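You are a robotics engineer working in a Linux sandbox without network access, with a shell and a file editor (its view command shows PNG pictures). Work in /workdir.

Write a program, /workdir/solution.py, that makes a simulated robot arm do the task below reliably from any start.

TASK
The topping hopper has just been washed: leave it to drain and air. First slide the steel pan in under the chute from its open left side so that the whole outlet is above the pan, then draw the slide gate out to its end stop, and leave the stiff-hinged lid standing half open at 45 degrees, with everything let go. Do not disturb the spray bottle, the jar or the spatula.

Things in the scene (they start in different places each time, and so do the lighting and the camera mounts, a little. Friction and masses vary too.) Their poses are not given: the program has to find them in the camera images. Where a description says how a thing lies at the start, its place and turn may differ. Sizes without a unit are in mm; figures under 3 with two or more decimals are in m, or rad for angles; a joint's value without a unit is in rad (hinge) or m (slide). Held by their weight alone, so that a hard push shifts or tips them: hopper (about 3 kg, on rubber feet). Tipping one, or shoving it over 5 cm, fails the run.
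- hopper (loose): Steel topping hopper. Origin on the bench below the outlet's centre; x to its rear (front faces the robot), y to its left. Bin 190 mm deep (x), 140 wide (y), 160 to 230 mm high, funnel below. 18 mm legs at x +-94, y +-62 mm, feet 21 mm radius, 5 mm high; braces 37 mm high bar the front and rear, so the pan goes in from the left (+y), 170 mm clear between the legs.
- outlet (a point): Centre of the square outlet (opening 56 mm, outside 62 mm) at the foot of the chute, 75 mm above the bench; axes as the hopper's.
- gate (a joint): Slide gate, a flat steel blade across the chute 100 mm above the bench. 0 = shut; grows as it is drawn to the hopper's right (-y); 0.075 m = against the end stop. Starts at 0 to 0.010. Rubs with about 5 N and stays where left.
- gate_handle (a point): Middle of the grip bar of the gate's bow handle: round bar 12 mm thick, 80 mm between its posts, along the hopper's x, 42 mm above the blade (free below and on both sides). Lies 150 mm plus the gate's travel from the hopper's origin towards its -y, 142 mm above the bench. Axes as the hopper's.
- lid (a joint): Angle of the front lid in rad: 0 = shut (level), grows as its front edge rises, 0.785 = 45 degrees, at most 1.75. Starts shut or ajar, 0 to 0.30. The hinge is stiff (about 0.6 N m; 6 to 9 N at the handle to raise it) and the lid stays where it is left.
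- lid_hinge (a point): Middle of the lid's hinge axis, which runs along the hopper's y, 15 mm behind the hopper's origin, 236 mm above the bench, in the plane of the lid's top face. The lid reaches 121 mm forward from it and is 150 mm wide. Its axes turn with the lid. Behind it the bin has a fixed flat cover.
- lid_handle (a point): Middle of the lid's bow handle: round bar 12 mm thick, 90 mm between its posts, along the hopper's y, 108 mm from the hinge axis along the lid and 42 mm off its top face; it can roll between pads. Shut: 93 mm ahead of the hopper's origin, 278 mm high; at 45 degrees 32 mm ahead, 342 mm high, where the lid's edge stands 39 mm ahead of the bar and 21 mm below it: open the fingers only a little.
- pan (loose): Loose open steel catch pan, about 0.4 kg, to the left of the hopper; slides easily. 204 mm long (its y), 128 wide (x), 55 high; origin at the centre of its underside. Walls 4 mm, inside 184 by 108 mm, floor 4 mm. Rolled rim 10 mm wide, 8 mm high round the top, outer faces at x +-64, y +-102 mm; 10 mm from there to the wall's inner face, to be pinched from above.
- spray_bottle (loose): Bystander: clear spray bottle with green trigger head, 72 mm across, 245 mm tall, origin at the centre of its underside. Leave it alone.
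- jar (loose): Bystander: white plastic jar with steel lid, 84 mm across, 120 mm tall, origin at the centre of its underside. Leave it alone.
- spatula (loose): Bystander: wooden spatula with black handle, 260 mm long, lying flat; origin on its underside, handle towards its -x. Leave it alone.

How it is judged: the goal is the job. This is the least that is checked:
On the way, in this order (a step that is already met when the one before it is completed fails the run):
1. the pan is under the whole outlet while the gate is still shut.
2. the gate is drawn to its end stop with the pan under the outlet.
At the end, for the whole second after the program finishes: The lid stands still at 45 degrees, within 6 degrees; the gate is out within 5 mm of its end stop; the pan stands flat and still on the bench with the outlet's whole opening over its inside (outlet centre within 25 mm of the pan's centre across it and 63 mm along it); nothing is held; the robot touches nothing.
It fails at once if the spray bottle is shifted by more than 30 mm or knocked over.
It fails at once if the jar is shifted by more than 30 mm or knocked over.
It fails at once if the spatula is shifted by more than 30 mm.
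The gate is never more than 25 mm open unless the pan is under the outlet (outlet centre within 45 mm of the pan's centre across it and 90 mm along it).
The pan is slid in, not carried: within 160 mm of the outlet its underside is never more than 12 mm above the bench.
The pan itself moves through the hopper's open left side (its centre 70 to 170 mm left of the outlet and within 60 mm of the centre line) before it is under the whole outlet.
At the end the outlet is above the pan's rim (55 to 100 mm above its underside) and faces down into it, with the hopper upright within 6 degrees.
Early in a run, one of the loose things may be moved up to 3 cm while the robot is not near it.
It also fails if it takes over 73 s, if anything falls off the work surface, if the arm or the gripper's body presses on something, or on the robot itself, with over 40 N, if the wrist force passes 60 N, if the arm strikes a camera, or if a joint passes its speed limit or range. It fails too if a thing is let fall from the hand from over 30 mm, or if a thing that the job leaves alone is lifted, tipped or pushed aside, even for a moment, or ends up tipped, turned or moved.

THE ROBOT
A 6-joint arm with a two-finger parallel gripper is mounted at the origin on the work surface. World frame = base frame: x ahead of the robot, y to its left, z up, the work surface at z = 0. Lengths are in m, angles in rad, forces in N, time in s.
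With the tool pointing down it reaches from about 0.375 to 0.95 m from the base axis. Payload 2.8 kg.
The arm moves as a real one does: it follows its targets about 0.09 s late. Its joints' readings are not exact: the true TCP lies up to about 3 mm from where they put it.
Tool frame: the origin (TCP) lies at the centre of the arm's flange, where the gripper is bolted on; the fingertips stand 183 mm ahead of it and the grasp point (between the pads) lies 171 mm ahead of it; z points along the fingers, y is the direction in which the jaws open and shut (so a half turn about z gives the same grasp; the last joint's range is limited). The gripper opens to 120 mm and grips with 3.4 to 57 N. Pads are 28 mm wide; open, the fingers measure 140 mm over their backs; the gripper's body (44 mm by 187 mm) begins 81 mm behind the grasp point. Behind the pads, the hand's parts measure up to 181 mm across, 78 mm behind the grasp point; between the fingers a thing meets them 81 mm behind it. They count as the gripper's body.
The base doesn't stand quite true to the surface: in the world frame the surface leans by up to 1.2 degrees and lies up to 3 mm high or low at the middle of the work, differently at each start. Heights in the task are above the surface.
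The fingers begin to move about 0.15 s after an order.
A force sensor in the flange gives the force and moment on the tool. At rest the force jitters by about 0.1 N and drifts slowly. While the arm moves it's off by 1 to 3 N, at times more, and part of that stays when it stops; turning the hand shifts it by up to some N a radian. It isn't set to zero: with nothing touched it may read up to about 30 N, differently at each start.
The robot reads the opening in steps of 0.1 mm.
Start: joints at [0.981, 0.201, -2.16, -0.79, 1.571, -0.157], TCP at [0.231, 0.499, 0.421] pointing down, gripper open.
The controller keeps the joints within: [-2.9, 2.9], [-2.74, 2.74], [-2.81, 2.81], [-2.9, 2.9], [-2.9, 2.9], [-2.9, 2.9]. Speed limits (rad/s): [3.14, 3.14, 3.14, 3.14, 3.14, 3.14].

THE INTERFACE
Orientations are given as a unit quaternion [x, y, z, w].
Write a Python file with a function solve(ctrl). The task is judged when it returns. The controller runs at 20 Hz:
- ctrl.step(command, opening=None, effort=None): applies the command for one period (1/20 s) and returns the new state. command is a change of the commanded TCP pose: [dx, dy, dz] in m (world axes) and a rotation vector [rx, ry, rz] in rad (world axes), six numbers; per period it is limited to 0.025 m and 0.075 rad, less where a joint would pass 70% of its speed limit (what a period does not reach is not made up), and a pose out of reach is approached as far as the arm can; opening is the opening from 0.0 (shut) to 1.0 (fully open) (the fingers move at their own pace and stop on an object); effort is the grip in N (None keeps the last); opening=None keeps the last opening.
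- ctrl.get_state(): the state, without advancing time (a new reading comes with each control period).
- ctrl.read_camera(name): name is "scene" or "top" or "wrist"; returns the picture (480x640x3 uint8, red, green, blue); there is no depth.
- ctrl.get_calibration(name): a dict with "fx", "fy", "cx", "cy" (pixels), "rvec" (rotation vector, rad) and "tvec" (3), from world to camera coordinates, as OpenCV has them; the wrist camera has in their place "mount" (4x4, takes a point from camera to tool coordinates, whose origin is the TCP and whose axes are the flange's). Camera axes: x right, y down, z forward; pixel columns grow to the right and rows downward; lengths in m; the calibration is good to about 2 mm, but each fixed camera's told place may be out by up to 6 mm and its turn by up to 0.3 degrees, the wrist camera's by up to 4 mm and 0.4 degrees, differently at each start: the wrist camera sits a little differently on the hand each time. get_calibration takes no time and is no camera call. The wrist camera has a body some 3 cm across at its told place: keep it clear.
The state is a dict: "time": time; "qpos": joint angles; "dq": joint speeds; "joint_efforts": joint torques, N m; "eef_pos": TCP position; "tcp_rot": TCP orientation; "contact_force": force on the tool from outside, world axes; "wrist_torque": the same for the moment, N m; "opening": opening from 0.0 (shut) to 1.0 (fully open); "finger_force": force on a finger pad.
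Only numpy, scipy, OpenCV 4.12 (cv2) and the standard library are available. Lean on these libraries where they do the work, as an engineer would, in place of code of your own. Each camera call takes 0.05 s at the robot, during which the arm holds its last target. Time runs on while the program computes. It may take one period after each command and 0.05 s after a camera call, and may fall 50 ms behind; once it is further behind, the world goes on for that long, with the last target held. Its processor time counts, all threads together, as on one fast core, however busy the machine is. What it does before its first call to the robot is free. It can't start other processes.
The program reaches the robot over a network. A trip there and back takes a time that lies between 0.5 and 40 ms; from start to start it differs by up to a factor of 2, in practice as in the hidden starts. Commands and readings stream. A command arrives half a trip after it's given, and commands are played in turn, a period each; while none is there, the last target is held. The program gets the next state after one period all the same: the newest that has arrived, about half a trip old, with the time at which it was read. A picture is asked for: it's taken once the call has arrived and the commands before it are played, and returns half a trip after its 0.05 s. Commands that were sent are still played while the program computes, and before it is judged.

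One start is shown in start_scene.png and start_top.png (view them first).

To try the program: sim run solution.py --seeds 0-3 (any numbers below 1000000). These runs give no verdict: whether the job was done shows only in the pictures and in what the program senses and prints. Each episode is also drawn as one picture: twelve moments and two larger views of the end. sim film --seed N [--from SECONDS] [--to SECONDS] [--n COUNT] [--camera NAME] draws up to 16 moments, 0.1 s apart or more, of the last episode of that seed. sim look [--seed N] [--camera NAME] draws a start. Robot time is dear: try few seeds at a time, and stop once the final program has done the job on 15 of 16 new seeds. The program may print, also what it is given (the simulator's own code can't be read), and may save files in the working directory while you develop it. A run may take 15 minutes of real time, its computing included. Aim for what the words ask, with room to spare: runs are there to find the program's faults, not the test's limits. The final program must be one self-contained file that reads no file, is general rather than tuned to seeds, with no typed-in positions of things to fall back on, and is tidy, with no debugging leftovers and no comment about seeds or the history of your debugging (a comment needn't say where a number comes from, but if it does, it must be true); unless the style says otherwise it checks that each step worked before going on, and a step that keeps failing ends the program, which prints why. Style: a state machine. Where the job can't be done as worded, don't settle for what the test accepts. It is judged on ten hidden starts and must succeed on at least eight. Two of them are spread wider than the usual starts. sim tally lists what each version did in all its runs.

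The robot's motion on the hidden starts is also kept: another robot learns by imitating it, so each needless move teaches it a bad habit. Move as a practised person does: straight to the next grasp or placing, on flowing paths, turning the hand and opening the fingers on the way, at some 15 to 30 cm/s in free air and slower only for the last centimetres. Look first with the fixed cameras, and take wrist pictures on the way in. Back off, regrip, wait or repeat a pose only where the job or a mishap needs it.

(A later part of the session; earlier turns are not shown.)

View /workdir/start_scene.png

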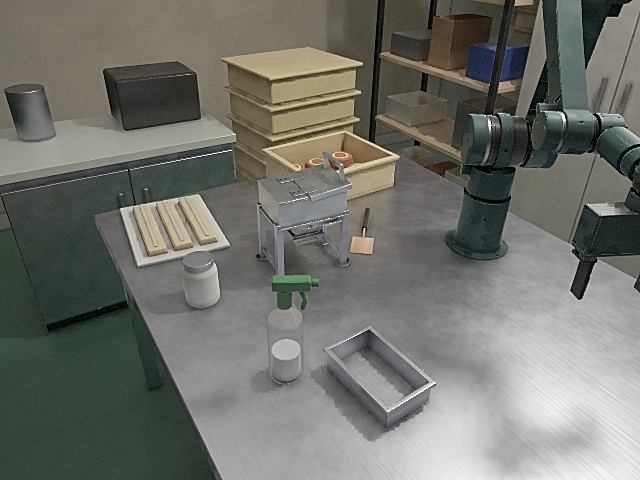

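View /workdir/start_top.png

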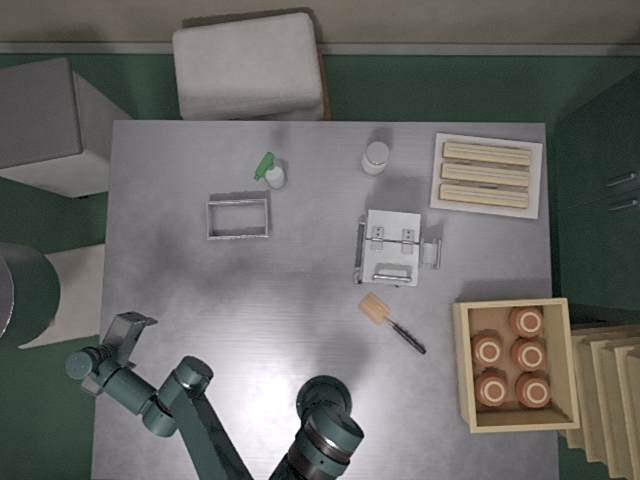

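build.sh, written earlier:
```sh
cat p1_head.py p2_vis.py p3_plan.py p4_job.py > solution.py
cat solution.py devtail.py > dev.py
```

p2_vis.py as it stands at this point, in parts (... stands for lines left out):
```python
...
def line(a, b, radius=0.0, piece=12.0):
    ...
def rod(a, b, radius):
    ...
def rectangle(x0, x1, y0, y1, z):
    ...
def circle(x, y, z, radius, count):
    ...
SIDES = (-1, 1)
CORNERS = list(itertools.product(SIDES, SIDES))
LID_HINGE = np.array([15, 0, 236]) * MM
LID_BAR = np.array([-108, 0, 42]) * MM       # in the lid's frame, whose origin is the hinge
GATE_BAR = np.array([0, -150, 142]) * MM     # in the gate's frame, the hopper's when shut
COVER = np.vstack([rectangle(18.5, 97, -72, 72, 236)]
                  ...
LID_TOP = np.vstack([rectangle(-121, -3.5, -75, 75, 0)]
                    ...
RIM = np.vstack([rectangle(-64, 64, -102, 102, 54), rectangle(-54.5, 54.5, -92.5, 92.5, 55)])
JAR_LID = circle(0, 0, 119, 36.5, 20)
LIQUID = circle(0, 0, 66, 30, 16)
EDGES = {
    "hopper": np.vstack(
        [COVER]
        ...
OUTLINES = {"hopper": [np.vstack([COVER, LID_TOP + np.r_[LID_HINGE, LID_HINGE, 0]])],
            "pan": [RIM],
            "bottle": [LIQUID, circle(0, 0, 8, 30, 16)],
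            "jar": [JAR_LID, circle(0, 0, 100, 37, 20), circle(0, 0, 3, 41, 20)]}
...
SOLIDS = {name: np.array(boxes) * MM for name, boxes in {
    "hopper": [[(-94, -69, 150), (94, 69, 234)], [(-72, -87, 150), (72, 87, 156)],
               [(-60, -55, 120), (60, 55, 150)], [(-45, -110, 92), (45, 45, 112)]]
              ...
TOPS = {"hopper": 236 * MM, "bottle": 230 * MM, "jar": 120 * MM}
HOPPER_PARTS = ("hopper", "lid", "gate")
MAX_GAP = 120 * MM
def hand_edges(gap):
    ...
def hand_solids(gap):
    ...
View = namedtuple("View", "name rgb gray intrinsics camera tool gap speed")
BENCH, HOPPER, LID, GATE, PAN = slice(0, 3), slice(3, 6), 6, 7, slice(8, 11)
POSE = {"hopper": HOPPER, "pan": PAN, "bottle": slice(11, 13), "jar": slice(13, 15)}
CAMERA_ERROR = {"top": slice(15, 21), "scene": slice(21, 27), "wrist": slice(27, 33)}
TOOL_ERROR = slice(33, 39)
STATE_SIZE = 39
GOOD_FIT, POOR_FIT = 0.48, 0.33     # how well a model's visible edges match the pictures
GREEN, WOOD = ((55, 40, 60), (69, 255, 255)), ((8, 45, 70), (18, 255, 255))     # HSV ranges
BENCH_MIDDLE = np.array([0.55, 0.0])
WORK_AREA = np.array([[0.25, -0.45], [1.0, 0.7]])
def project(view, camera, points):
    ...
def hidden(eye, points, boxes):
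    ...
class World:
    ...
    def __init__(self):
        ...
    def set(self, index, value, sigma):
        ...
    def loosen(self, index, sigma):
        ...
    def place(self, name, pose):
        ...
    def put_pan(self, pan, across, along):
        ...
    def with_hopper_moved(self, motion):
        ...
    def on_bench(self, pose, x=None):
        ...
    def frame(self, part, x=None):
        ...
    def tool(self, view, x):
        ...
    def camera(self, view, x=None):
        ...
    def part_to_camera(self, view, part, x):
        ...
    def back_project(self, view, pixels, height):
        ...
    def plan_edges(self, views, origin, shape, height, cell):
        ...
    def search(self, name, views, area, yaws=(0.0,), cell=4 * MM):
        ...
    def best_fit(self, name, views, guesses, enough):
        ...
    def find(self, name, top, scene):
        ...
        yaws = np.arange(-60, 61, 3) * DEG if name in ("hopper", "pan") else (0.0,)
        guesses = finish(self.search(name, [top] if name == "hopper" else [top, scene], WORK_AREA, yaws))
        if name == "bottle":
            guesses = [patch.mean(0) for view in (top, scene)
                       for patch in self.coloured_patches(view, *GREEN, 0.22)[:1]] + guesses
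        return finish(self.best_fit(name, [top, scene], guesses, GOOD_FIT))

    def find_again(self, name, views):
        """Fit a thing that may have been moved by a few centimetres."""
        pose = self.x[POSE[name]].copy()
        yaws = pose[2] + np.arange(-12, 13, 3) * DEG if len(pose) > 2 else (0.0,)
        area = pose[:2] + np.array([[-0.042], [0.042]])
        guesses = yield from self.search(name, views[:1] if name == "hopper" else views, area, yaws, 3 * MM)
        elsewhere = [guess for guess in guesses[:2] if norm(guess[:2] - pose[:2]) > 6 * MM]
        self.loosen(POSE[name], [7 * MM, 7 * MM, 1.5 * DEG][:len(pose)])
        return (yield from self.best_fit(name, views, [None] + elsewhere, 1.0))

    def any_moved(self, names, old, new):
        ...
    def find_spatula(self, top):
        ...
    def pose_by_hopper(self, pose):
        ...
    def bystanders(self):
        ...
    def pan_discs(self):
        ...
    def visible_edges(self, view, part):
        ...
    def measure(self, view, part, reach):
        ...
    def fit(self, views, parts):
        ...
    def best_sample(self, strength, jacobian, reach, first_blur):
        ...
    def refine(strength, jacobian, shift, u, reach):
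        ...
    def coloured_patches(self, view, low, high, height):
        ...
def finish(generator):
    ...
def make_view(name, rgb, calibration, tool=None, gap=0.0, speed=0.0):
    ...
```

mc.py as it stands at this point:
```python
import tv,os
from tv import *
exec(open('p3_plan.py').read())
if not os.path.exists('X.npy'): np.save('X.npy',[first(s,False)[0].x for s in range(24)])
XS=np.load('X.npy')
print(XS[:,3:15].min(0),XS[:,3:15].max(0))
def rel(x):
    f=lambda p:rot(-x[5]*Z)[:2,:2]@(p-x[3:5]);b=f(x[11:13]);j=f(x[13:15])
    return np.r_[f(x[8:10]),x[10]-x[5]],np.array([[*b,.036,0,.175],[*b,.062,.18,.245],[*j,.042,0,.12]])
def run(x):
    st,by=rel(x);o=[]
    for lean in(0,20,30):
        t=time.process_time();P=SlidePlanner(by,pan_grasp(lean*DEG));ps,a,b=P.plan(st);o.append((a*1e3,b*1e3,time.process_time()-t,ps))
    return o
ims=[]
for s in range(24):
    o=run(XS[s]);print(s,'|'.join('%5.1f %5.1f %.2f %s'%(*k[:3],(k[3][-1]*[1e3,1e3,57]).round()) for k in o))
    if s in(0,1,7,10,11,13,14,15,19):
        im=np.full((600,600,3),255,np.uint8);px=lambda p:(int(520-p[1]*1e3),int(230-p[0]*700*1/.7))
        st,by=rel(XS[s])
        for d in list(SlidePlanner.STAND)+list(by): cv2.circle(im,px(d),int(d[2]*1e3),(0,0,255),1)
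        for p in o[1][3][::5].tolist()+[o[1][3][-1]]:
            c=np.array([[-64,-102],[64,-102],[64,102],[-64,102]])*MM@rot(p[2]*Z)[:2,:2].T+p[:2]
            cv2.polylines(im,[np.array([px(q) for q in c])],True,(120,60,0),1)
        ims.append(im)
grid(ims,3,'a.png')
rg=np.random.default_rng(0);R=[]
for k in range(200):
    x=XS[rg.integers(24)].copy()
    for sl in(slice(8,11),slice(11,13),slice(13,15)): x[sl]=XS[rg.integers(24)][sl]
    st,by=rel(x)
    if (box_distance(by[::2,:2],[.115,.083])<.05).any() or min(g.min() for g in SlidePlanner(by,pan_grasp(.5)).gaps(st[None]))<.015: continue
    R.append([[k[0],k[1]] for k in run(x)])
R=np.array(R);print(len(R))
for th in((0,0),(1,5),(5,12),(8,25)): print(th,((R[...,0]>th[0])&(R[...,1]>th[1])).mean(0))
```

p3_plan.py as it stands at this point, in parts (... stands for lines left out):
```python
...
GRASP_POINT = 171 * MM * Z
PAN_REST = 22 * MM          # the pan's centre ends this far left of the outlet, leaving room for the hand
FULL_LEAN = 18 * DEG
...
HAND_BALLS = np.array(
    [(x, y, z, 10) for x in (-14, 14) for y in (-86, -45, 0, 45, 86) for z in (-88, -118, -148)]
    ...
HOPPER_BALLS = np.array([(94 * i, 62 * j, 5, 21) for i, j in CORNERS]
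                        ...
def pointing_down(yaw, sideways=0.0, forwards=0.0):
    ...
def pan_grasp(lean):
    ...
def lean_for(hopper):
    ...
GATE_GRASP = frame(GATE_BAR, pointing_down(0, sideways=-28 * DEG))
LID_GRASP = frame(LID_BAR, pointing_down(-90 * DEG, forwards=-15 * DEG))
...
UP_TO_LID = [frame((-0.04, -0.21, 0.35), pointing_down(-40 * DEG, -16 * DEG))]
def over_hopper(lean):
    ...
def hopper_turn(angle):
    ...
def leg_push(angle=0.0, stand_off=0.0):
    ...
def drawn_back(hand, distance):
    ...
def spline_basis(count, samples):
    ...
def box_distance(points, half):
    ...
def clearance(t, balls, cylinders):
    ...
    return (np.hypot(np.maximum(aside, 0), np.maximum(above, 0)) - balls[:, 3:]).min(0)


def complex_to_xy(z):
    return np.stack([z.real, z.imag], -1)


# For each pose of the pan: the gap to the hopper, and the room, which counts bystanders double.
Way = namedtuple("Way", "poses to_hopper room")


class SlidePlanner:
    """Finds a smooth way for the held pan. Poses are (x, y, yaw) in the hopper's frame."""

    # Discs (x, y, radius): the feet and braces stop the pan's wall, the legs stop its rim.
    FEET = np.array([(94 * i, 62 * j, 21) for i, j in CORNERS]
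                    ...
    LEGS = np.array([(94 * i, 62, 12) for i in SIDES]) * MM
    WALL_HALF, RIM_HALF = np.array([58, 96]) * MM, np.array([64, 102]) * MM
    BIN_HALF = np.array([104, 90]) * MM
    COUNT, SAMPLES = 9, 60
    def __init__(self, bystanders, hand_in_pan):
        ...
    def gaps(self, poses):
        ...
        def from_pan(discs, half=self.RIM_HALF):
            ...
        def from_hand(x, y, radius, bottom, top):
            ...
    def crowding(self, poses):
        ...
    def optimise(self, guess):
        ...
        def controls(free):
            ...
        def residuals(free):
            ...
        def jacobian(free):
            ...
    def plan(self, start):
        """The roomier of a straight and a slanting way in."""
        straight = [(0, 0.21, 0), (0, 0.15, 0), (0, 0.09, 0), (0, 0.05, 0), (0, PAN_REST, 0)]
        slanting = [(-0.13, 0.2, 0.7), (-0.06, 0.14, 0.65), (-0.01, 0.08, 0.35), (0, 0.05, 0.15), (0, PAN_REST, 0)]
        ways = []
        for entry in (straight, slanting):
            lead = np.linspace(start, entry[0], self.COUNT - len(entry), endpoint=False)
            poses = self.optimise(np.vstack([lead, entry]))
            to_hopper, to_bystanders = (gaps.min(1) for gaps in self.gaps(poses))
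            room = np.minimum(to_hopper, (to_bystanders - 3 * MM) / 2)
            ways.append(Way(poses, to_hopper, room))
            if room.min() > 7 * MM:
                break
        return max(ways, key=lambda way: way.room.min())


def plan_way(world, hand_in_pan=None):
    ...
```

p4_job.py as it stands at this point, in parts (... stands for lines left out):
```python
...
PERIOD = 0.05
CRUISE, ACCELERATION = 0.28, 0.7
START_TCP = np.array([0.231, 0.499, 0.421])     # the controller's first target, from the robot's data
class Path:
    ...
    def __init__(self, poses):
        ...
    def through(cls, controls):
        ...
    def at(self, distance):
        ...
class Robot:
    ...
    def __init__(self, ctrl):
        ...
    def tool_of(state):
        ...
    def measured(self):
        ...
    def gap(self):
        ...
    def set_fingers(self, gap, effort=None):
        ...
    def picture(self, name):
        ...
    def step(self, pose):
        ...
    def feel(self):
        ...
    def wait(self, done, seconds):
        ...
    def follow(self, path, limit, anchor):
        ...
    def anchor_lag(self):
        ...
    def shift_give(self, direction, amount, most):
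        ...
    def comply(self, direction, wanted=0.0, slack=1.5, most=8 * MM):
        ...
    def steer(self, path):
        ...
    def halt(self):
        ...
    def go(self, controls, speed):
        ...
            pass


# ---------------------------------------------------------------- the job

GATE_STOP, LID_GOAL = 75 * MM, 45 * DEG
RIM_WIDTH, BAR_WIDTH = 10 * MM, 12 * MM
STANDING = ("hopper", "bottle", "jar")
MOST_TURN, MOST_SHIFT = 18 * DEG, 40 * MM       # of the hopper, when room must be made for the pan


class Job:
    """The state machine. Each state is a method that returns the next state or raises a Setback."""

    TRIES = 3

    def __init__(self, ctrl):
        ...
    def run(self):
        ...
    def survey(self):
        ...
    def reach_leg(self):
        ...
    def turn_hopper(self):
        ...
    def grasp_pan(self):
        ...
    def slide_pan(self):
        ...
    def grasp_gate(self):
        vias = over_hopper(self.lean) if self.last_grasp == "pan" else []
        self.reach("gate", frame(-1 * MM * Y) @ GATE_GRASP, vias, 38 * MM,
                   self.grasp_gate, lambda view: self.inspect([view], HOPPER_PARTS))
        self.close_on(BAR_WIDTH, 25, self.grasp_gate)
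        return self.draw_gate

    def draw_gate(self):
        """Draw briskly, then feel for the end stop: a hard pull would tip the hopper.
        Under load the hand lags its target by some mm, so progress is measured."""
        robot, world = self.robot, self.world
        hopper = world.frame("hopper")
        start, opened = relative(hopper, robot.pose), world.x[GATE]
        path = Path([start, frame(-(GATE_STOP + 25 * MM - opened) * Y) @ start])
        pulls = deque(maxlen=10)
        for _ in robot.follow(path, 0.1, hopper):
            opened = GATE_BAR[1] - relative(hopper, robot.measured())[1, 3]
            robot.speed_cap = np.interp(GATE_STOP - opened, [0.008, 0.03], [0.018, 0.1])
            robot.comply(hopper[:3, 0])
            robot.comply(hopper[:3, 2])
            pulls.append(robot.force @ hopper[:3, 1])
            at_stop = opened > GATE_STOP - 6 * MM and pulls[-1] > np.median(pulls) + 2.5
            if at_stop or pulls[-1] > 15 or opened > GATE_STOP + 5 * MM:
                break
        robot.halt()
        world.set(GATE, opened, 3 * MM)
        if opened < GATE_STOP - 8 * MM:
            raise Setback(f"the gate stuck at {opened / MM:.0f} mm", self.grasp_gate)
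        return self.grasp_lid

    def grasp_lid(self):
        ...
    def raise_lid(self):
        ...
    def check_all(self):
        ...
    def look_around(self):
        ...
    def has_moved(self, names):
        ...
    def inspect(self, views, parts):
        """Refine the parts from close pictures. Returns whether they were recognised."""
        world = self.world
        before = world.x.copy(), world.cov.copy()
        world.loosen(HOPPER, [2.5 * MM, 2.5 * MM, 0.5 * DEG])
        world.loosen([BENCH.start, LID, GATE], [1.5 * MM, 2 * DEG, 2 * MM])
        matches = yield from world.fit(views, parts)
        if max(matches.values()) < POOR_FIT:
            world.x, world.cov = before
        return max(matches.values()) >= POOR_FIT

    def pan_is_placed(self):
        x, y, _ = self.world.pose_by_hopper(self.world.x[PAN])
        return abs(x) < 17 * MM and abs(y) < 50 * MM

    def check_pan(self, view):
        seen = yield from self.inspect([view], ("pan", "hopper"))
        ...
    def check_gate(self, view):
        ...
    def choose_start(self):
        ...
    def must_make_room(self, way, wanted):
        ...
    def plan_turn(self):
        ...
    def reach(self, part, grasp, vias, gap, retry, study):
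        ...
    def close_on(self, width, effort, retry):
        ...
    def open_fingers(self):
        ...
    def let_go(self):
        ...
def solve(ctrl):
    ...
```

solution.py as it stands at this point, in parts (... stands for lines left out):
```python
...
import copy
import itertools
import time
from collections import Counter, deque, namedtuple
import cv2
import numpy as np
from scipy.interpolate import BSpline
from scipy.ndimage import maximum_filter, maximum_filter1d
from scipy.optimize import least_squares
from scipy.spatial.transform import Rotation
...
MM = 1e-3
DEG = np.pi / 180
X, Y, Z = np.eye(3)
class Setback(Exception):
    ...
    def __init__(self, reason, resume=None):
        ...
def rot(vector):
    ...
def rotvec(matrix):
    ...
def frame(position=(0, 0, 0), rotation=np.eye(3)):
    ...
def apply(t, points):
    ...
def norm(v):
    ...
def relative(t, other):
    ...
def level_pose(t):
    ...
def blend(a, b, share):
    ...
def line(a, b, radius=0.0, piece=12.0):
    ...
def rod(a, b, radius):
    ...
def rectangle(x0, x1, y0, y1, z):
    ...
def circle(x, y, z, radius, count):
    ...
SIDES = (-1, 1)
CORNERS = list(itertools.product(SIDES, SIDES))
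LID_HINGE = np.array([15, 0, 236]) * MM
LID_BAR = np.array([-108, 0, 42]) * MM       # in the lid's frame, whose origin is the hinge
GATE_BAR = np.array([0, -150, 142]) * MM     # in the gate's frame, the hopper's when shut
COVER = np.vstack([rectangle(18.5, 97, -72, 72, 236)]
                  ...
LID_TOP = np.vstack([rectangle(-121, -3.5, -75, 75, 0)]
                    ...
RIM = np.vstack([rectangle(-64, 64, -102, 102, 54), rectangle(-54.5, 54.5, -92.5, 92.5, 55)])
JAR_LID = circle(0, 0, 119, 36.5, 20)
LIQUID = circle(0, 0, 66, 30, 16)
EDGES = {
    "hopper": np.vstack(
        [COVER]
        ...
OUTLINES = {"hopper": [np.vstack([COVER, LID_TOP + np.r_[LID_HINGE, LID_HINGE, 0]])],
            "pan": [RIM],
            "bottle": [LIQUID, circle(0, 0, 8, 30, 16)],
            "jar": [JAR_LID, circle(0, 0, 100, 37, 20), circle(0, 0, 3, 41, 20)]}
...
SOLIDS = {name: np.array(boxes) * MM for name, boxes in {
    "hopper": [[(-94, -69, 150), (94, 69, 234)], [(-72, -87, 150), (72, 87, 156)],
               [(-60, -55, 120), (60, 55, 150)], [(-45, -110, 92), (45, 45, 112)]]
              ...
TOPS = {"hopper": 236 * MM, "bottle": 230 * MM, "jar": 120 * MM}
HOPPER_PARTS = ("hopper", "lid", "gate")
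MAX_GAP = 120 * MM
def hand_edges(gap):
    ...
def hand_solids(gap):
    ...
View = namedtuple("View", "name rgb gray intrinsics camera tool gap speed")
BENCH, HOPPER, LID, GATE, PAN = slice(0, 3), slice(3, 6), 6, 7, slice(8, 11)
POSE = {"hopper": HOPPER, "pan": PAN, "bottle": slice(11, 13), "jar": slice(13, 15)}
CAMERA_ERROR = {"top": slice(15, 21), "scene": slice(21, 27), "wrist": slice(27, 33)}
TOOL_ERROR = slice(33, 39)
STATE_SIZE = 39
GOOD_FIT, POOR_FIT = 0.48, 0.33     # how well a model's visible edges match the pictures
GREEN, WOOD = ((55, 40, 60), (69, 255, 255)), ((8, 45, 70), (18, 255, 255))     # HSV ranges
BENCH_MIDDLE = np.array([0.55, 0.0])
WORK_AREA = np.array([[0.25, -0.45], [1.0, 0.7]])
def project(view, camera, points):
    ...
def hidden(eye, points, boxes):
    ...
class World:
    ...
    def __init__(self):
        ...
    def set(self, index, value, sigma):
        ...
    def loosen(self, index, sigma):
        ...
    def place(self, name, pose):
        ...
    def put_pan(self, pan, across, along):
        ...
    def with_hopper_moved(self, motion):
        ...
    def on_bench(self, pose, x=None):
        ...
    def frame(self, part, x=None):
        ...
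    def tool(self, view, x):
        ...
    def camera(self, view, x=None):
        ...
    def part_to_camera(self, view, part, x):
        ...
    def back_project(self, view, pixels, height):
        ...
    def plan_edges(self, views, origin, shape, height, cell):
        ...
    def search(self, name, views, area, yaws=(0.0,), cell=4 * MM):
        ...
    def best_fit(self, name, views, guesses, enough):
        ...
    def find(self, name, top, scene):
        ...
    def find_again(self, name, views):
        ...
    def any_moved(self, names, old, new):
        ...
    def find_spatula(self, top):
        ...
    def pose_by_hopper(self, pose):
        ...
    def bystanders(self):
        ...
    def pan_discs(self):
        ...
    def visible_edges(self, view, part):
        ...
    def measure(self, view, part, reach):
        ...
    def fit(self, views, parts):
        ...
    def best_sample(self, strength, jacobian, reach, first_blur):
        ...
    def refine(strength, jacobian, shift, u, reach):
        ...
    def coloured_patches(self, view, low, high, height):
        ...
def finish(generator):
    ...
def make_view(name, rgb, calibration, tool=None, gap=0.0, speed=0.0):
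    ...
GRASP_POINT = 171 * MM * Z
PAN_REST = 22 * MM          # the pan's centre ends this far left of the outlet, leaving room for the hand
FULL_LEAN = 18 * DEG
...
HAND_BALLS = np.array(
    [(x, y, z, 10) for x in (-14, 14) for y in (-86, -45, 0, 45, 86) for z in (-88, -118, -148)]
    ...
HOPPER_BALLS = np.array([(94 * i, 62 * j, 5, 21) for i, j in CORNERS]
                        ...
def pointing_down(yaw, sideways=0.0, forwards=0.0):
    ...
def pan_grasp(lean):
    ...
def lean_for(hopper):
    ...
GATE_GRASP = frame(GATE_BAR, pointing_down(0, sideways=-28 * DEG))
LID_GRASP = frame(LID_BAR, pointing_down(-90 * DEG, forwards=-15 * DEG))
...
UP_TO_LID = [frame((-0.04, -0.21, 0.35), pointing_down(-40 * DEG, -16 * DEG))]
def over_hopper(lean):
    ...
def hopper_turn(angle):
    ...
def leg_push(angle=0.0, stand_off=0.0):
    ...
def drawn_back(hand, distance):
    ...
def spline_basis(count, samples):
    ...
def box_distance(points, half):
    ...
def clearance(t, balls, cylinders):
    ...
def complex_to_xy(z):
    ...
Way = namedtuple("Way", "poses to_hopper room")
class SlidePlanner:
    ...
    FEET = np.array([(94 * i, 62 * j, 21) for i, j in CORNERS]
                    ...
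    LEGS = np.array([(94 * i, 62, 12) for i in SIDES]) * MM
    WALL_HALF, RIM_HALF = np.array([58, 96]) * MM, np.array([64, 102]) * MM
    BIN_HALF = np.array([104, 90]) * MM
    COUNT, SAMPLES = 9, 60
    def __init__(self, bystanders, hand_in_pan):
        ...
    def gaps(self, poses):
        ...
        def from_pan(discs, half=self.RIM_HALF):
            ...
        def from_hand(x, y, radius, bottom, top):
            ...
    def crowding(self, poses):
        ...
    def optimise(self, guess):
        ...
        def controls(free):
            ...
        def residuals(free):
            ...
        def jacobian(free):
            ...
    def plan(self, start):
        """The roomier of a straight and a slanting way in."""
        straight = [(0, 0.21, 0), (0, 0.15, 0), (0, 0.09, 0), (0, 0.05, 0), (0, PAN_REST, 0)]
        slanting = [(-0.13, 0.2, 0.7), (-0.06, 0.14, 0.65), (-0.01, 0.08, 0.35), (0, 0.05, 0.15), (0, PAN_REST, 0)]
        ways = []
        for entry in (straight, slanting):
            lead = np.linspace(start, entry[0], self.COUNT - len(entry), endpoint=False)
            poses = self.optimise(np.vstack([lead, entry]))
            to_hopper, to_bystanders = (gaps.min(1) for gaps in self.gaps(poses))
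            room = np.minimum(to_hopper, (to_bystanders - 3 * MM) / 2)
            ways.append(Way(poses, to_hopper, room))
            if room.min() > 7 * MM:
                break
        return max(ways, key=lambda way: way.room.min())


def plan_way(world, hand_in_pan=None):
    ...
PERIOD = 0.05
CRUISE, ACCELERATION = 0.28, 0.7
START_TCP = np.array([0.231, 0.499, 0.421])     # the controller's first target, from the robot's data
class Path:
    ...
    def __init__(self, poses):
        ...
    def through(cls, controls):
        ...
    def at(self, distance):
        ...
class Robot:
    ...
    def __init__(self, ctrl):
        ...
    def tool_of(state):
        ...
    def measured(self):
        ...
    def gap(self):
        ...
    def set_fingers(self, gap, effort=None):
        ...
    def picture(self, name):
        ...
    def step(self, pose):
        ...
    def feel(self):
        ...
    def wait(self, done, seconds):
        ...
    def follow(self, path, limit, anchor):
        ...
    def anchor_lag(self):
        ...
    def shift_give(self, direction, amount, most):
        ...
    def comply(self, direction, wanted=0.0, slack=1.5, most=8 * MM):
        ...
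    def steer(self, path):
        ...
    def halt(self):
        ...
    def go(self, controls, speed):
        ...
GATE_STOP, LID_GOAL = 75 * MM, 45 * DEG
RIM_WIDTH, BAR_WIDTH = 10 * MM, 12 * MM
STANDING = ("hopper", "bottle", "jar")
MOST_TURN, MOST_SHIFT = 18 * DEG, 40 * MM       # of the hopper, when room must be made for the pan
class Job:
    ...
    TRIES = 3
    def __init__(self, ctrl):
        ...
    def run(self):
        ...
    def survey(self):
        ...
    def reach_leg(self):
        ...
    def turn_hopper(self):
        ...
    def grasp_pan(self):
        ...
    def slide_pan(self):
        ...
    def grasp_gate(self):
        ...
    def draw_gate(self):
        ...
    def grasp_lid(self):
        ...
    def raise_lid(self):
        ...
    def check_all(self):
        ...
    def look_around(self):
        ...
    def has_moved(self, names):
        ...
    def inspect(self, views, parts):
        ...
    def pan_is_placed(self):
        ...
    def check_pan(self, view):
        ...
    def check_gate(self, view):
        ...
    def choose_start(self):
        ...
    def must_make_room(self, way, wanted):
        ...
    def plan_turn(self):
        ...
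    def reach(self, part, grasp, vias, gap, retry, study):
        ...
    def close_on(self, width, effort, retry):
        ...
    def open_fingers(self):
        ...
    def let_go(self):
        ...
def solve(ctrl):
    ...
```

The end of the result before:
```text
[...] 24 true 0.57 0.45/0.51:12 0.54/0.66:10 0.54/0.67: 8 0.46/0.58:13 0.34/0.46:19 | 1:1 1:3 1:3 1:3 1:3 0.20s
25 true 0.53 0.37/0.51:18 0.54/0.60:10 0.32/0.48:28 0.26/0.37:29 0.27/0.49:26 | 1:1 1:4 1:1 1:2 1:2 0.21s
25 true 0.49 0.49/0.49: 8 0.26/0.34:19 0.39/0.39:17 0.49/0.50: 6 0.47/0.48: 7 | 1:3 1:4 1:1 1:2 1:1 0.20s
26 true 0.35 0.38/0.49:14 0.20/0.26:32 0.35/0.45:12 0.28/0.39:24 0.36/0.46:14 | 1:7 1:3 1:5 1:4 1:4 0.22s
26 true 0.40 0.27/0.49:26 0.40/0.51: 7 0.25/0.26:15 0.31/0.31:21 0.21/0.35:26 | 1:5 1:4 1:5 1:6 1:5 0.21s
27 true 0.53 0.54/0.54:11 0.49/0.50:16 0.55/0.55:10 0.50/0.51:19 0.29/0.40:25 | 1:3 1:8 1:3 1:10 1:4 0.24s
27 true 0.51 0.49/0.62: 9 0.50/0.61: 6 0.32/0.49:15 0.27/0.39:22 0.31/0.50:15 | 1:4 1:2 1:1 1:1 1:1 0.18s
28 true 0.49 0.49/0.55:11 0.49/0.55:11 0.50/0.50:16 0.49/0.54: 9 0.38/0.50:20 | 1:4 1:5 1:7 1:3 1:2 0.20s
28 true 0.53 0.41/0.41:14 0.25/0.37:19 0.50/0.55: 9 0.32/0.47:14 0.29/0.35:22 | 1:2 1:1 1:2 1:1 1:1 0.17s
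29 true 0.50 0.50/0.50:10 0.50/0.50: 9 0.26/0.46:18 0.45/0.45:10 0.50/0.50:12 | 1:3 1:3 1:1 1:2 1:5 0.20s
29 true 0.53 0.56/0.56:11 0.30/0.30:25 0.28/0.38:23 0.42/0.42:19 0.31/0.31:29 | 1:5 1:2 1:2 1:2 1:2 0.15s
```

```bash
cd /workdir && cat > lj2.py <<'E'
import pickle,sys,time
from solution import *
np.set_printoptions(precision=0,suppress=True,linewidth=200)
def V(p):
    v=View(*p);return v._replace(gray=cv2.log(cv2.GaussianBlur(np.float32(cv2.cvtColor(v.rgb,cv2.COLOR_RGB2GRAY)),(0,0),.6 if v.name=='top' else .9)+20))
def again(w,v,slack):
    pose=w.x[HOPPER].copy();area=pose[:2]+np.array([[-.042],[.042]])
    g=finish(w.search('hopper',[v],area,pose[2]+np.arange(-6,7,3)*DEG,3*MM))
    el=[q for q in g[:2] if norm(q[:2]-pose[:2])>6*MM]
    w.loosen(HOPPER,[slack,slack,.5*DEG]);w.loosen([0,LID,GATE],[1.5*MM,2*DEG,2*MM])
    return finish(w.best_fit('hopper',[v],[None]+el,1.0))
def narrow(w,v):
    w.loosen(HOPPER,[2.5*MM,2.5*MM,.5*DEG]);w.loosen([0,LID,GATE],[1.5*MM,2*DEG,2*MM]);finish(w.fit([v],HOPPER_PARTS));return True
M={'narrow':(narrow,narrow),'h2.5+n':(lambda w,v:again(w,v,2.5*MM),narrow),'h5+n':(lambda w,v:again(w,v,5*MM),narrow),'n+h5':(narrow,lambda w,v:again(w,v,5*MM)),'h5+h5':(lambda w,v:again(w,v,5*MM),)*2}
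R={k:[] for k in M}
for s in (0,1,7,10,12,19,24,25,26,27,28,29):
    log,pics,fits=pickle.load(open(f'data/r{s:03d}.pkl','rb'))
    F=[f for f in fits if f['name']=='grasp_gate' and 'gate' in f['r']];vs=[V(pics[f['views'][0]]) for f in F]
    w=World();w.x=F[1]['x'];ref=w.frame('gate')@frame(GATE_BAR)
    for name,m in M.items():
        rng=np.random.default_rng(s);o=[]
        for k in range(5):
            w=World();w.x=F[0]['x0'].copy();w.cov=F[0]['c0'].copy();w.placed={'hopper','lid','gate','pan','bottle','jar'}
            a=rng.uniform(0,6.28);w.x[3:5]+=(k>0)*rng.uniform(.012,.03)*np.array([np.cos(a),np.sin(a)])
            ok=[f(w,v) for f,v in zip(m,vs)]
            o.append(np.r_[relative(ref,w.frame('gate')@frame(GATE_BAR))[:3,3]*1e3,all(ok)])
        R[name].append(o)
for k,r in R.items():
    r=np.array(r);e=norm(r[...,:3]);print(k,'still',e[:,0],'jump pct',np.percentile(e[:,1:],[50,75,90,100]),'y/z',np.percentile(np.abs(r[:,1:,1]),[50,90,100]),np.percentile(np.abs(r[:,1:,2]),[50,90,100]),'notseen',(r[...,3]==0).sum())
E
OPENBLAS_NUM_THREADS=1 python3 lj2.py
```

```text
narrow still [1. 1. 1. 0. 0. 2. 1. 0. 0. 0. 0. 0.] jump pct [ 4. 12. 25. 32.] y/z [ 3. 15. 29.] [0. 2. 4.] notseen 0
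h2.5+n still [0. 0. 1. 0. 0. 1. 1. 0. 0. 0. 0. 1.] jump pct [ 3.  4.  4. 12.] y/z [ 1.  4. 12.] [0. 1. 2.] notseen 0
h5+n still [1. 1. 1. 1. 0. 1. 1. 0. 2. 1. 0. 1.] jump pct [ 2.  3.  3. 17.] y/z [ 1.  3. 17.] [0. 1. 2.] notseen 0
n+h5 still [1. 1. 1. 1. 0. 1. 1. 0. 3. 1. 0. 1.] jump pct [ 2.  3.  6. 25.] y/z [ 2.  4. 25.] [0. 1. 3.] notseen 0
h5+h5 still [1. 1. 1. 1. 0. 1. 1. 0. 3. 1. 0. 1.] jump pct [ 2.  2.  2. 15.] y/z [ 1.  2. 15.] [0. 1. 2.] notseen 0
```

```bash
cd /workdir && python3 - <<'E'
def rep(a,b):
    global p
    assert p.count(a)==1,a
    p=p.replace(a,b)
p=open('p2_vis.py').read()
rep("def find_again(self, name, views):","def find_again(self, name, views, slack=7 * MM):")
rep("[7 * MM, 7 * MM, 1.5 * DEG][:len(pose)]","[slack, slack, slack / 0.3][:len(pose)]")
open('p2_vis.py','w').write(p)
p=open('p3_plan.py').read()
rep('''# For each pose of the pan: the gap to the hopper, and the room, which counts bystanders double.
Way = namedtuple("Way", "poses to_hopper room")''','''# For each pose of the pan: the gap to the hopper, and the room, in which a gap to a bystander counts half.
# least_room leaves out the first 3 cm, since where the pan already stands cannot be helped.
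Way = namedtuple("Way", "poses to_hopper room least_room")''')
rep('''            ways.append(Way(poses, to_hopper, room))
            if room.min() > 7 * MM:
                break
        return max(ways, key=lambda way: way.room.min())''','''            travel = norm(poses[:, :2] - poses[0, :2])
            ways.append(Way(poses, to_hopper, room, room[travel >= min(0.03, travel[-1])].min()))
            if ways[-1].least_room > 6.5 * MM:
                break
        return max(ways, key=lambda way: way.least_room)''')
open('p3_plan.py','w').write(p)
p=open('p4_job.py').read()
p=p.replace(".room.min()",".least_room")
rep('''38 * MM,
                   self.grasp_gate, lambda view: self.inspect([view], HOPPER_PARTS))''','''38 * MM, self.grasp_gate, self.find_gate)''')
rep('''    def pan_is_placed(self):''','''    def find_gate(self, view):
        """The hopper may have been moved since the fixed cameras last saw it."""
        self.world.loosen(FINE_STATES, FINE_SLACK)
        return ((yield from self.world.find_again("hopper", [view], 4 * MM))
                or (yield from self.inspect([view], HOPPER_PARTS)))

    def pan_is_placed(self):''')
rep("world.loosen([BENCH.start, LID, GATE], [1.5 * MM, 2 * DEG, 2 * MM])","world.loosen(FINE_STATES, FINE_SLACK)")
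rep('''STANDING = ("hopper", "bottle", "jar")
''','''STANDING = ("hopper", "bottle", "jar")
FINE_STATES, FINE_SLACK = [BENCH.start, LID, GATE], [1.5 * MM, 2 * DEG, 2 * MM]     # freed for a close picture
''')
rep('''        for _ in robot.follow(path, 0.1, hopper):
            opened''','''        for covered in robot.follow(path, 0.1, hopper):
            opened''')
rep('''            robot.speed_cap = np.interp(GATE_STOP - opened, [0.008, 0.03], [0.018, 0.1])
''','''            robot.speed_cap = min(np.interp(covered, [0.008, 0.02], [0.04, 0.1]),
                                  np.interp(GATE_STOP - opened, [0.008, 0.03], [0.018, 0.1]))
''')
open('p4_job.py','w').write(p)
E
sh build.sh; OPENBLAS_NUM_THREADS=1 python3 - <<'E'
import pickle
from solution import *
np.set_printoptions(precision=0,suppress=True,linewidth=200)
XS=pickle.load(open('XS.pkl','rb'))
for s in (2,7):
  w=World();w.x=XS[s].copy();g=pan_grasp(FULL_LEAN)
  for st in ((10,55,0),(-15,-3,.05),(18,22,0),(-20,140,0.1),(22,170,0),(1,25,-.03),(25,200,0)):
    way=SlidePlanner(w.bystanders(),g).plan(np.array(st)*[1e-3,1e-3,1])
    P=Path([frame((x,y,0),rot(a*Z))@g for x,y,a in way.poses])
    print(s,st,'least %.1f first %.1f len %.0f'%(way.least_room*1e3,way.room[0]*1e3,P.length*1e3),(way.poses[::40]*[1e3,1e3,57]).ravel())
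E
```

```text
2 (10, 55, 0) least 7.5 first 5.0 len 50 [10. 55.  0. -1. 60.  0.  0. 61.  0. -0. 60. -0.  0. 53. -1.]
2 (-15, -3, 0.05) least 1.5 first -18.7 len 423 [-15.  -3.   3.  26. 176. -20.  26. 193. -18.  19. 171. -13.   9. 127.  -7.]
2 (18, 22, 0) least 7.5 first -3.0 len 104 [18. 22.  0. -1. 62. -3.  2. 69. -2.  0. 68. -1.  0. 58. -1.]
2 (-20, 140, 0.1) least 7.4 first 2.4 len 118 [-20. 140.   6.  -2. 118.   3.  -1. 102.   1.   0.  86.  -0.   0.  67.  -1.]
2 (22, 170, 0) least 7.3 first -2.6 len 213 [ 22. 170.   0. -11. 194.  -2.  -8. 180.   0.  -3. 152.   2.  -1. 110.   1.]
2 (1, 25, -0.03) least 7.5 first 7.0 len 72 [ 1. 25. -2.  0. 55. -1. -0. 62. -1. -0. 61. -0.  0. 54. -1.]
2 (25, 200, 0) least 7.3 first 22.4 len 180 [ 25. 200.   0.   5. 172.  -2.   2. 148.  -1.   1. 120.  -1.   0.  87.  -1.]
7 (10, 55, 0) least 7.6 first 5.0 len 58 [10. 55.  0. -1. 57.  4.  0. 57.  4.  0. 56.  3.  0. 51.  1.]
7 (-15, -3, 0.05) least 4.9 first -18.7 len 236 [-15.  -3.   3.  -7.  82.  11.  -5.  82.  15.  -2.  71.   9.  -1.  57.   3.]
7 (18, 22, 0) least 7.6 first -3.0 len 90 [18. 22.  0. -1. 55.  1.  1. 59.  4.  0. 57.  4. -0. 51.  2.]
7 (-20, 140, 0.1) least 7.5 first 2.4 len 248 [-20. 140.   6. -30. 159.  29. -32. 159.  27. -27. 142.  20. -12. 105.  15.]
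7 (22, 170, 0) least 5.3 first -22.6 len 585 [  22.  170.    0. -106.  178.   68.  -78.  175.   57.  -41.  151.   32.  -12.  105.   14.]
7 (1, 25, -0.03) least 7.6 first 7.0 len 67 [ 1. 25. -2.  0. 52.  2.  0. 57.  3.  0. 57.  3.  0. 51.  2.]
7 (25, 200, 0) least -0.4 first -24.1 len 574 [  25.  200.    0. -192.  211.   44. -166.  215.   50. -100.  200.   43.  -39.  154.   27.]
```

```bash
cd /workdir && python3 - <<'E'
p=open('p3_plan.py').read()
a='''            lead = np.linspace(start'''
assert a in p
p=p.replace(a,'''            if abs(start[0]) < 0.04:        # already in line with the opening, and perhaps part way in
                entry = [pose for pose in entry[:-1] if pose[1] < start[1]] + entry[-1:]
'''+a)
open('p3_plan.py','w').write(p)
E
sh build.sh; OPENBLAS_NUM_THREADS=1 python3 - <<'E'
import pickle
from solution import *
np.set_printoptions(precision=0,suppress=True,linewidth=200)
XS=pickle.load(open('XS.pkl','rb'))
w=World();w.x=XS[2].copy();g=pan_grasp(FULL_LEAN)
for st in ((10,55,0),(-15,-3,.05),(18,22,0),(-20,140,0.1),(22,170,0),(1,25,-.03),(25,200,0)):
    way=SlidePlanner(w.bystanders(),g).plan(np.array(st)*[1e-3,1e-3,1])
    P=Path([frame((x,y,0),rot(a*Z))@g for x,y,a in way.poses])
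    print(st,'least %.1f first %.1f len %.0f'%(way.least_room*1e3,way.room[0]*1e3,P.length*1e3),(way.poses[::40]*[1e3,1e3,57]).ravel())
o=[]
for s,x in XS.items():
    w.x=x.copy();o.append('%d:%.1f'%(s,plan_way(w).least_room*1e3))
print(*o)
E
python3 -m pyflakes solution.py 2>&1 | head; awk 'length>120' solution.py | wc -l; sed -n '/^# -* the job/,$p' solution.py
```

```text
(10, 55, 0) least 7.5 first 5.0 len 50 [10. 55.  0. -1. 60.  0.  0. 61.  0. -0. 60. -0.  0. 53. -1.]
(-15, -3, 0.05) least 1.4 first -18.7 len 414 [-15.  -3.   3.  25. 174. -19.  24. 189. -17.  17. 167. -11.   7. 122.  -7.]
(18, 22, 0) least 7.4 first -3.0 len 105 [18. 22.  0. -1. 62. -3.  1. 70. -2. -0. 68. -2. -0. 58. -1.]
(-20, 140, 0.1) least 7.4 first 2.4 len 117 [-20. 140.   6.  -2. 118.   3.  -1. 102.   1.   0.  86.  -0.   0.  67.  -1.]
(22, 170, 0) least 7.3 first -2.6 len 211 [ 22. 170.   0. -10. 194.  -2.  -5. 179.   0.  -2. 149.   1.  -0. 107.   1.]
(1, 25, -0.03) least 7.5 first 7.0 len 71 [ 1. 25. -2. -0. 55. -1. -0. 61. -0. -0. 61. -0.  0. 54. -1.]
(25, 200, 0) least 7.3 first 22.4 len 179 [ 25. 200.   0.   5. 171.  -2.   2. 148.  -1.   1. 119.  -1.   0.  87.  -1.]
0:7.1 1:-5.5 2:7.3 3:7.3 4:7.1 5:7.3 6:7.2 7:7.3 8:7.3 9:7.3 10:-1.2 11:-27.3 12:7.3 13:7.4 14:7.1 15:7.3 16:7.3 17:7.3 18:7.2 19:4.2 20:7.2 21:7.3 22:7.2 23:7.3 24:-2.1 25:7.1 26:7.1 27:7.2 28:-7.6 29:7.3
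0
# ---------------------------------------------------------------- the job

GATE_STOP, LID_GOAL = 75 * MM, 45 * DEG
RIM_WIDTH, BAR_WIDTH = 10 * MM, 12 * MM
STANDING = ("hopper", "bottle", "jar")
FINE_STATES, FINE_SLACK = [BENCH.start, LID, GATE], [1.5 * MM, 2 * DEG, 2 * MM]     # freed for a close picture
MOST_TURN, MOST_SHIFT = 18 * DEG, 40 * MM       # of the hopper, when room must be made for the pan


class Job:
    """The state machine. Each state is a method that returns the next state or raises a Setback."""

    TRIES = 3

    def __init__(self, ctrl):
        self.robot, self.world = Robot(ctrl), World()
        self.lean = self.turned = 0.0
        self.last_grasp = self.last_top = self.pan_in_hand = self.hopper_home = None

    def run(self):
        state, setbacks = self.survey, Counter()
        while state is not None:
            try:
                state = state()
            except Setback as setback:
                print(f"{self.robot.state['time']:.1f} s, {state.__name__}: {setback}")
                setbacks[state] += 1
                if self.robot.task is not None:
                    finish(self.robot.task)
                    self.robot.task = None
                if setback.resume is None or setbacks[state] >= self.TRIES:
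                    self.let_go()
                    print(f"Stopped, the job is not done: {setback}")
                    return
                state = setback.resume

    # ---- states

    def survey(self):
        """Find everything with the fixed cameras and choose how to hold the pan."""
        robot, world = self.robot, self.world
        top, scene, wrist = (robot.picture(name) for name in ("top", "scene", "wrist"))
        for name in POSE:
            if not world.find(name, top, scene):
                raise Setback(f"the {name} is not to be seen", self.survey)
        world.find_spatula(top)
        finish(world.fit([wrist], ["hand"]))
        self.hopper_home = world.x[HOPPER][:2].copy()
        return self.choose_start()

    def reach_leg(self):
        """Something stands in the pan's way, so the hopper's open side is to be turned from it."""
        self.let_go()
        self.robot.set_fingers(0.0, 40)
        self.robot.go([self.world.frame("hopper") @ leg_push(0, d) for d in (0.22, 0.12, 0.05)], CRUISE)
        self.look_around()
        return self.turn_hopper

    def turn_hopper(self):
        robot, world = self.robot, self.world
        finish(self.inspect([robot.picture("wrist")], HOPPER_PARTS))
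        angle, hopper = self.plan_turn(), world.frame("hopper")
        if not angle:
            return self.choose_start()
        path = Path.through([relative(hopper, robot.pose), frame(18 * MM * Y) @ leg_push()]
                            + [leg_push(a) for a in np.linspace(0, angle + 1.5 * DEG, 6)])
        look_due, stuck = True, False
        for covered in robot.follow(path, np.interp(path.along, [0.03, 0.05], [0.1, 0.06]), hopper):
            if look_due and covered > 0.035:
                look_due = False
                if self.has_moved(["hopper"]):
                    robot.go([world.frame("hopper") @ leg_push(0, 0.05)], 0.1)
                    raise Setback("the hopper has been moved", self.turn_hopper)
                robot.touching = True
            if norm(robot.force) > 25:
                stuck = True
                robot.halt()
                break
        robot.go([frame(hopper[:3, :3] @ (-0.02, 0.045, 0.04)) @ robot.pose], 0.15)
        robot.touching = False
        if stuck:
            raise Setback("the hopper will not turn")
        self.turned += angle
        world.x = world.with_hopper_moved(hopper_turn(angle)).x
        world.loosen(HOPPER, [4 * MM, 4 * MM, 2 * DEG])
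        self.look_around()
        return self.choose_start()

    def grasp_pan(self):
        robot, world = self.robot, self.world
        self.let_go()
        self.reach("pan", pan_grasp(self.lean), [], 38 * MM,
                   self.grasp_pan, lambda view: world.find_again("pan", [view]))
        self.close_on(RIM_WIDTH, 25, self.grasp_pan)
        # The pan, known in the hand and seen by all three cameras, ties their estimates to the hand.
        world.put_pan(robot.measured() @ np.linalg.inv(pan_grasp(self.lean)), 1 * MM, 4 * MM)
        wrist = robot.picture("wrist")
        finish(world.best_fit("pan", [*self.look_around(), wrist], [None], 1.0))
        self.pan_in_hand = relative(robot.measured(), world.frame("pan"))
        return self.slide_pan

    def slide_pan(self):
        """Slide the pan along the planned way, pressed lightly on the bench."""
        robot, world = self.robot, self.world
        world.put_pan(robot.pose @ self.pan_in_hand, 2 * MM, 2 * MM)
        hand = np.linalg.inv(self.pan_in_hand)
        way, hopper = plan_way(world, hand), world.frame("hopper")
        if self.must_make_room(way, 2 * MM):
            return self.reach_leg
        path = Path([frame((x, y, 0), rot(yaw * Z)) @ hand for x, y, yaw in way.poses])
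        limit = np.minimum(np.interp(way.to_hopper, [0.015, 0.05], [0.11, 0.18]),
                           np.interp(way.room, [0.002, 0.008, 0.02], [0.04, 0.1, 0.18]))
        entrance = path.along[np.argmax(way.to_hopper < 0.025)]
        look_due = entrance > 0.05
        for covered in robot.follow(path, limit, hopper):
            robot.comply(Z, 3.0, 2.5, 6 * MM)
            robot.steer(path)
            if look_due and covered > entrance - 0.01:
                look_due = False
                if self.has_moved(STANDING):
                    return self.slide_pan
            if norm(robot.force[:2]) > 12:
                robot.halt()
                robot.go([hopper @ path.at(covered - 0.025)], 0.06)
                world.put_pan(robot.measured() @ self.pan_in_hand, 3 * MM, 5 * MM)
                self.look_around()
                finish(self.inspect([robot.picture("wrist")], ("pan", "hopper")))
                self.pan_in_hand = relative(robot.measured(), world.frame("pan"))
                raise Setback("the pan ran into something", self.slide_pan)
        world.put_pan(hopper @ path.poses[-1] @ self.pan_in_hand, 3 * MM, 4 * MM)
        if self.has_moved(["hopper"]) and not self.pan_is_placed():
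            raise Setback("the hopper has been moved", self.slide_pan)
        return self.grasp_gate

    def grasp_gate(self):
        vias = over_hopper(self.lean) if self.last_grasp == "pan" else []
        self.reach("gate", frame(-1 * MM * Y) @ GATE_GRASP, vias, 38 * MM, self.grasp_gate, self.find_gate)
        self.close_on(BAR_WIDTH, 25, self.grasp_gate)
        return self.draw_gate

    def draw_gate(self):
        """Draw briskly, then feel for the end stop: a hard pull would tip the hopper.
        Under load the hand lags its target by some mm, so progress is measured."""
        robot, world = self.robot, self.world
        hopper = world.frame("hopper")
        start, opened = relative(hopper, robot.pose), world.x[GATE]
        path = Path([start, frame(-(GATE_STOP + 25 * MM - opened) * Y) @ start])
        pulls = deque(maxlen=10)
        for covered in robot.follow(path, 0.1, hopper):
            opened = GATE_BAR[1] - relative(hopper, robot.measured())[1, 3]
            robot.speed_cap = min(np.interp(covered, [0.008, 0.02], [0.04, 0.1]),
                                  np.interp(GATE_STOP - opened, [0.008, 0.03], [0.018, 0.1]))
            robot.comply(hopper[:3, 0])
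            robot.comply(hopper[:3, 2])
            pulls.append(robot.force @ hopper[:3, 1])
            at_stop = opened > GATE_STOP - 6 * MM and pulls[-1] > np.median(pulls) + 2.5
            if at_stop or pulls[-1] > 15 or opened > GATE_STOP + 5 * MM:
                break
        robot.halt()
        world.set(GATE, opened, 3 * MM)
        if opened < GATE_STOP - 8 * MM:
            raise Setback(f"the gate stuck at {opened / MM:.0f} mm", self.grasp_gate)
        return self.grasp_lid

    def grasp_lid(self):
        self.reach("lid", LID_GRASP, UP_TO_LID * (self.last_grasp == "gate"), 34 * MM,
                   self.grasp_lid, lambda view: self.inspect([view], HOPPER_PARTS))
        self.close_on(BAR_WIDTH, 35, self.grasp_lid)
        return self.raise_lid

    def raise_lid(self):
        """Swing the bar about the hinge, giving way to any force along the radius."""
        robot, world = self.robot, self.world
        hinge = world.frame("hopper") @ frame(LID_HINGE)
        start = relative(hinge, robot.pose)
        first = angle = world.x[LID]
        sense = np.sign(LID_GOAL - first)
        path = Path([frame(rotation=rot(a * Y)) @ start
                     for a in np.linspace(0, LID_GOAL - first + sense * 10 * DEG, 40)])
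        held = relative(hinge, robot.measured())[:3, 3]
        for _ in robot.follow(path, np.interp(path.along, [0, 0.02], [0.06, 0.15]), hinge):
            bar = relative(hinge, robot.measured())[:3, 3]
            angle = first + np.arctan2(bar[0], bar[2]) - np.arctan2(held[0], held[2])
            left = sense * (LID_GOAL - angle)
            robot.speed_cap = np.interp(left, [2 * DEG, 12 * DEG], [0.035, 0.15])
            robot.comply(hinge[:3, :3] @ bar / norm(bar))
            if left < 1 * DEG or norm(robot.force) > 25:
                break
        robot.halt()
        world.set(LID, angle, 2 * DEG)
        return self.check_all

    def check_all(self):
        robot, world = self.robot, self.world
        self.let_go()
        seen = finish(self.inspect([robot.picture("scene"), robot.picture("wrist")], HOPPER_PARTS))
        if not seen or abs(world.x[LID] - LID_GOAL) > 3 * DEG:
            raise Setback(f"the lid stands at {world.x[LID] / DEG:.0f} degrees", self.grasp_lid)
        x, y, _ = world.pose_by_hopper(world.x[PAN]) / MM
        print(f"Done: pan {x:.0f} mm across and {y:.0f} mm along from the outlet, "
              f"gate at {world.x[GATE] / MM:.1f} mm, lid at {world.x[LID] / DEG:.1f} degrees.")

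    # ---- looking

    def look_around(self):
        """Find the hopper and the bystanders again with the fixed cameras, and give the views."""
        for _ in range(self.TRIES):
            earlier, scene, self.last_top = (self.robot.picture(name) for name in ("top", "scene", "top"))
            if not self.world.any_moved(STANDING, earlier, self.last_top):
                break
        for name in STANDING:
            finish(self.world.find_again(name, [self.last_top, scene]))
        self.world.find_spatula(self.last_top)
        return self.last_top, scene

    def has_moved(self, names):
        """Whether one of the things has moved since the last look around. If so, look around again."""
        moved = self.world.any_moved(names, self.last_top, self.robot.picture("top"))
        if moved:
            self.look_around()
        return moved

    def inspect(self, views, parts):
        """Refine the parts from close pictures. Returns whether they were recognised."""
        world = self.world
        before = world.x.copy(), world.cov.copy()
        world.loosen(HOPPER, [2.5 * MM, 2.5 * MM, 0.5 * DEG])
        world.loosen(FINE_STATES, FINE_SLACK)
        matches = yield from world.fit(views, parts)
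        if max(matches.values()) < POOR_FIT:
            world.x, world.cov = before
        return max(matches.values()) >= POOR_FIT

    def find_gate(self, view):
        """The hopper may have been moved since the fixed cameras last saw it."""
        self.world.loosen(FINE_STATES, FINE_SLACK)
        return ((yield from self.world.find_again("hopper", [view], 4 * MM))
                or (yield from self.inspect([view], HOPPER_PARTS)))

    def pan_is_placed(self):
        x, y, _ = self.world.pose_by_hopper(self.world.x[PAN])
        return abs(x) < 17 * MM and abs(y) < 50 * MM

    def check_pan(self, view):
        seen = yield from self.inspect([view], ("pan", "hopper"))
        if not seen or not self.pan_is_placed():
            return Setback("the pan is not under the whole outlet", self.grasp_pan)

    def check_gate(self, view):
        seen = yield from self.inspect([view], HOPPER_PARTS)
        if not seen or self.world.x[GATE] < GATE_STOP - 3.5 * MM:
            return Setback(f"the gate is only {self.world.x[GATE] / MM:.0f} mm out", self.grasp_gate)

    # ---- planning

    def choose_start(self):
        self.lean = lean_for(self.world.frame("hopper"))
        return self.reach_leg if self.must_make_room(plan_way(self.world), 3 * MM) else self.grasp_pan

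    def must_make_room(self, way, wanted):
        if way.least_room < wanted and self.plan_turn():
            return True
        if way.least_room < 0:
            raise Setback("the pan cannot reach the hopper's open side without disturbing something")
        return False

    def plan_turn(self):
        """The least turn of the hopper that lets the pan in easily, or else the one that helps most.
        Zero if no turn helps that keeps the hopper and the hand clear of everything."""
        world = self.world
        things, pan = world.bystanders(), world.pan_discs()
        needed = np.minimum(clearance(np.eye(4), HOPPER_BALLS, things), 15 * MM) - 1 * MM
        best, most_room = 0.0, max(plan_way(world).least_room + 1 * MM, 0.0)
        for angle in np.arange(6 * DEG, MOST_TURN - self.turned + 1e-6, 4 * DEG):
            after = world.with_hopper_moved(hopper_turn(angle))
            to_hand = min(clearance(hand, HAND_BALLS, np.vstack([things, pan])).min()
                          for hand in (leg_push(0, 0.05), leg_push(), leg_push(angle)))
            if (most_room > 6 * MM or to_hand < 5 * MM
                    or (clearance(hopper_turn(angle), HOPPER_BALLS, things) < needed).any()
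                    or norm(after.x[HOPPER][:2] - self.hopper_home) > MOST_SHIFT):
                break
            room = plan_way(after).least_room
            if room > most_room:
                best, most_room = angle, room
        return best

    # ---- moving

    def reach(self, part, grasp, vias, gap, retry, study):
        """One sweep from the last grasp to the next. Wrist pictures on the way out check the last
        step's work, and those on the way in correct the aim."""
        robot, world = self.robot, self.world
        check = {("pan", "gate"): self.check_pan, ("gate", "lid"): self.check_gate}.get((self.last_grasp, part))
        way_out = [drawn_back(robot.pose, d) for d in (0.03, 0.08)] if self.open_fingers() else []
        anchor = world.frame(part)
        lead = [robot.pose] + way_out + [world.frame("hopper") @ via for via in vias]
        path = Path.through([relative(anchor, pose) for pose in lead]
                            + [drawn_back(grasp, d) for d in (0.13, 0.07, 0.03, 0)])
        limit = np.interp(path.length - path.along, [0.01, 0.04, 0.1, 0.2], [0.05, 0.09, 0.16, CRUISE])
        looks = deque([(0.06, check)] * bool(check) + [(path.length - d, study) for d in (0.17, 0.09)])
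        pending = None
        for covered in robot.follow(path, limit, anchor):
            if covered > 0.05 or not way_out:
                robot.set_fingers(gap)
            if pending is not None and robot.task is None:
                if pending is check and robot.result is not None:
                    self.last_grasp = None
                    raise robot.result
                if pending is study and not looks and not robot.result:
                    self.look_around()
                    raise Setback(f"the wrist camera does not find the {part}", retry)
                if pending is study:
                    robot.anchor_goal = world.frame(part)
                pending = None
            if looks and pending is None and covered >= looks[0][0]:
                pending = looks.popleft()[1]
                robot.task = pending(robot.picture("wrist"))
            aimed = not looks and pending is None and robot.anchor_lag() < 4 * MM
            robot.stop_short = 0.0 if aimed else 0.03
            if norm(robot.force) > 12 and covered > 0.02:
                robot.halt()
                robot.go([robot.anchor @ path.at(covered - 0.05)], 0.1)
                self.look_around()
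                raise Setback(f"the hand touched something on its way to the {part}", retry)
        self.last_grasp = part

    def close_on(self, width, effort, retry):
        robot = self.robot
        robot.set_fingers(0.0, effort)
        for _ in range(3):      # the fingers have yet to move, and the force settles to its zero
            robot.step(robot.pose)
        robot.touching = True
        robot.wait(lambda: robot.state["finger_force"] > 0.6 * effort, 1.0)
        if abs(robot.gap - width) > 5 * MM:
            raise Setback(f"the fingers closed to {robot.gap / MM:.0f} mm, not on the {self.last_grasp}", retry)

    def open_fingers(self):
        """Open a little if something is held. Returns whether something was."""
        robot = self.robot
        if not robot.touching:
            return False
        robot.set_fingers(26 * MM)
        robot.wait(lambda: robot.gap > 19 * MM, 1.0)
        robot.touching = False
        return True

    def let_go(self):
        if self.open_fingers():
            self.robot.go([drawn_back(self.robot.pose, 0.07)], 0.2)


def solve(ctrl):
    Job(ctrl).run()
```

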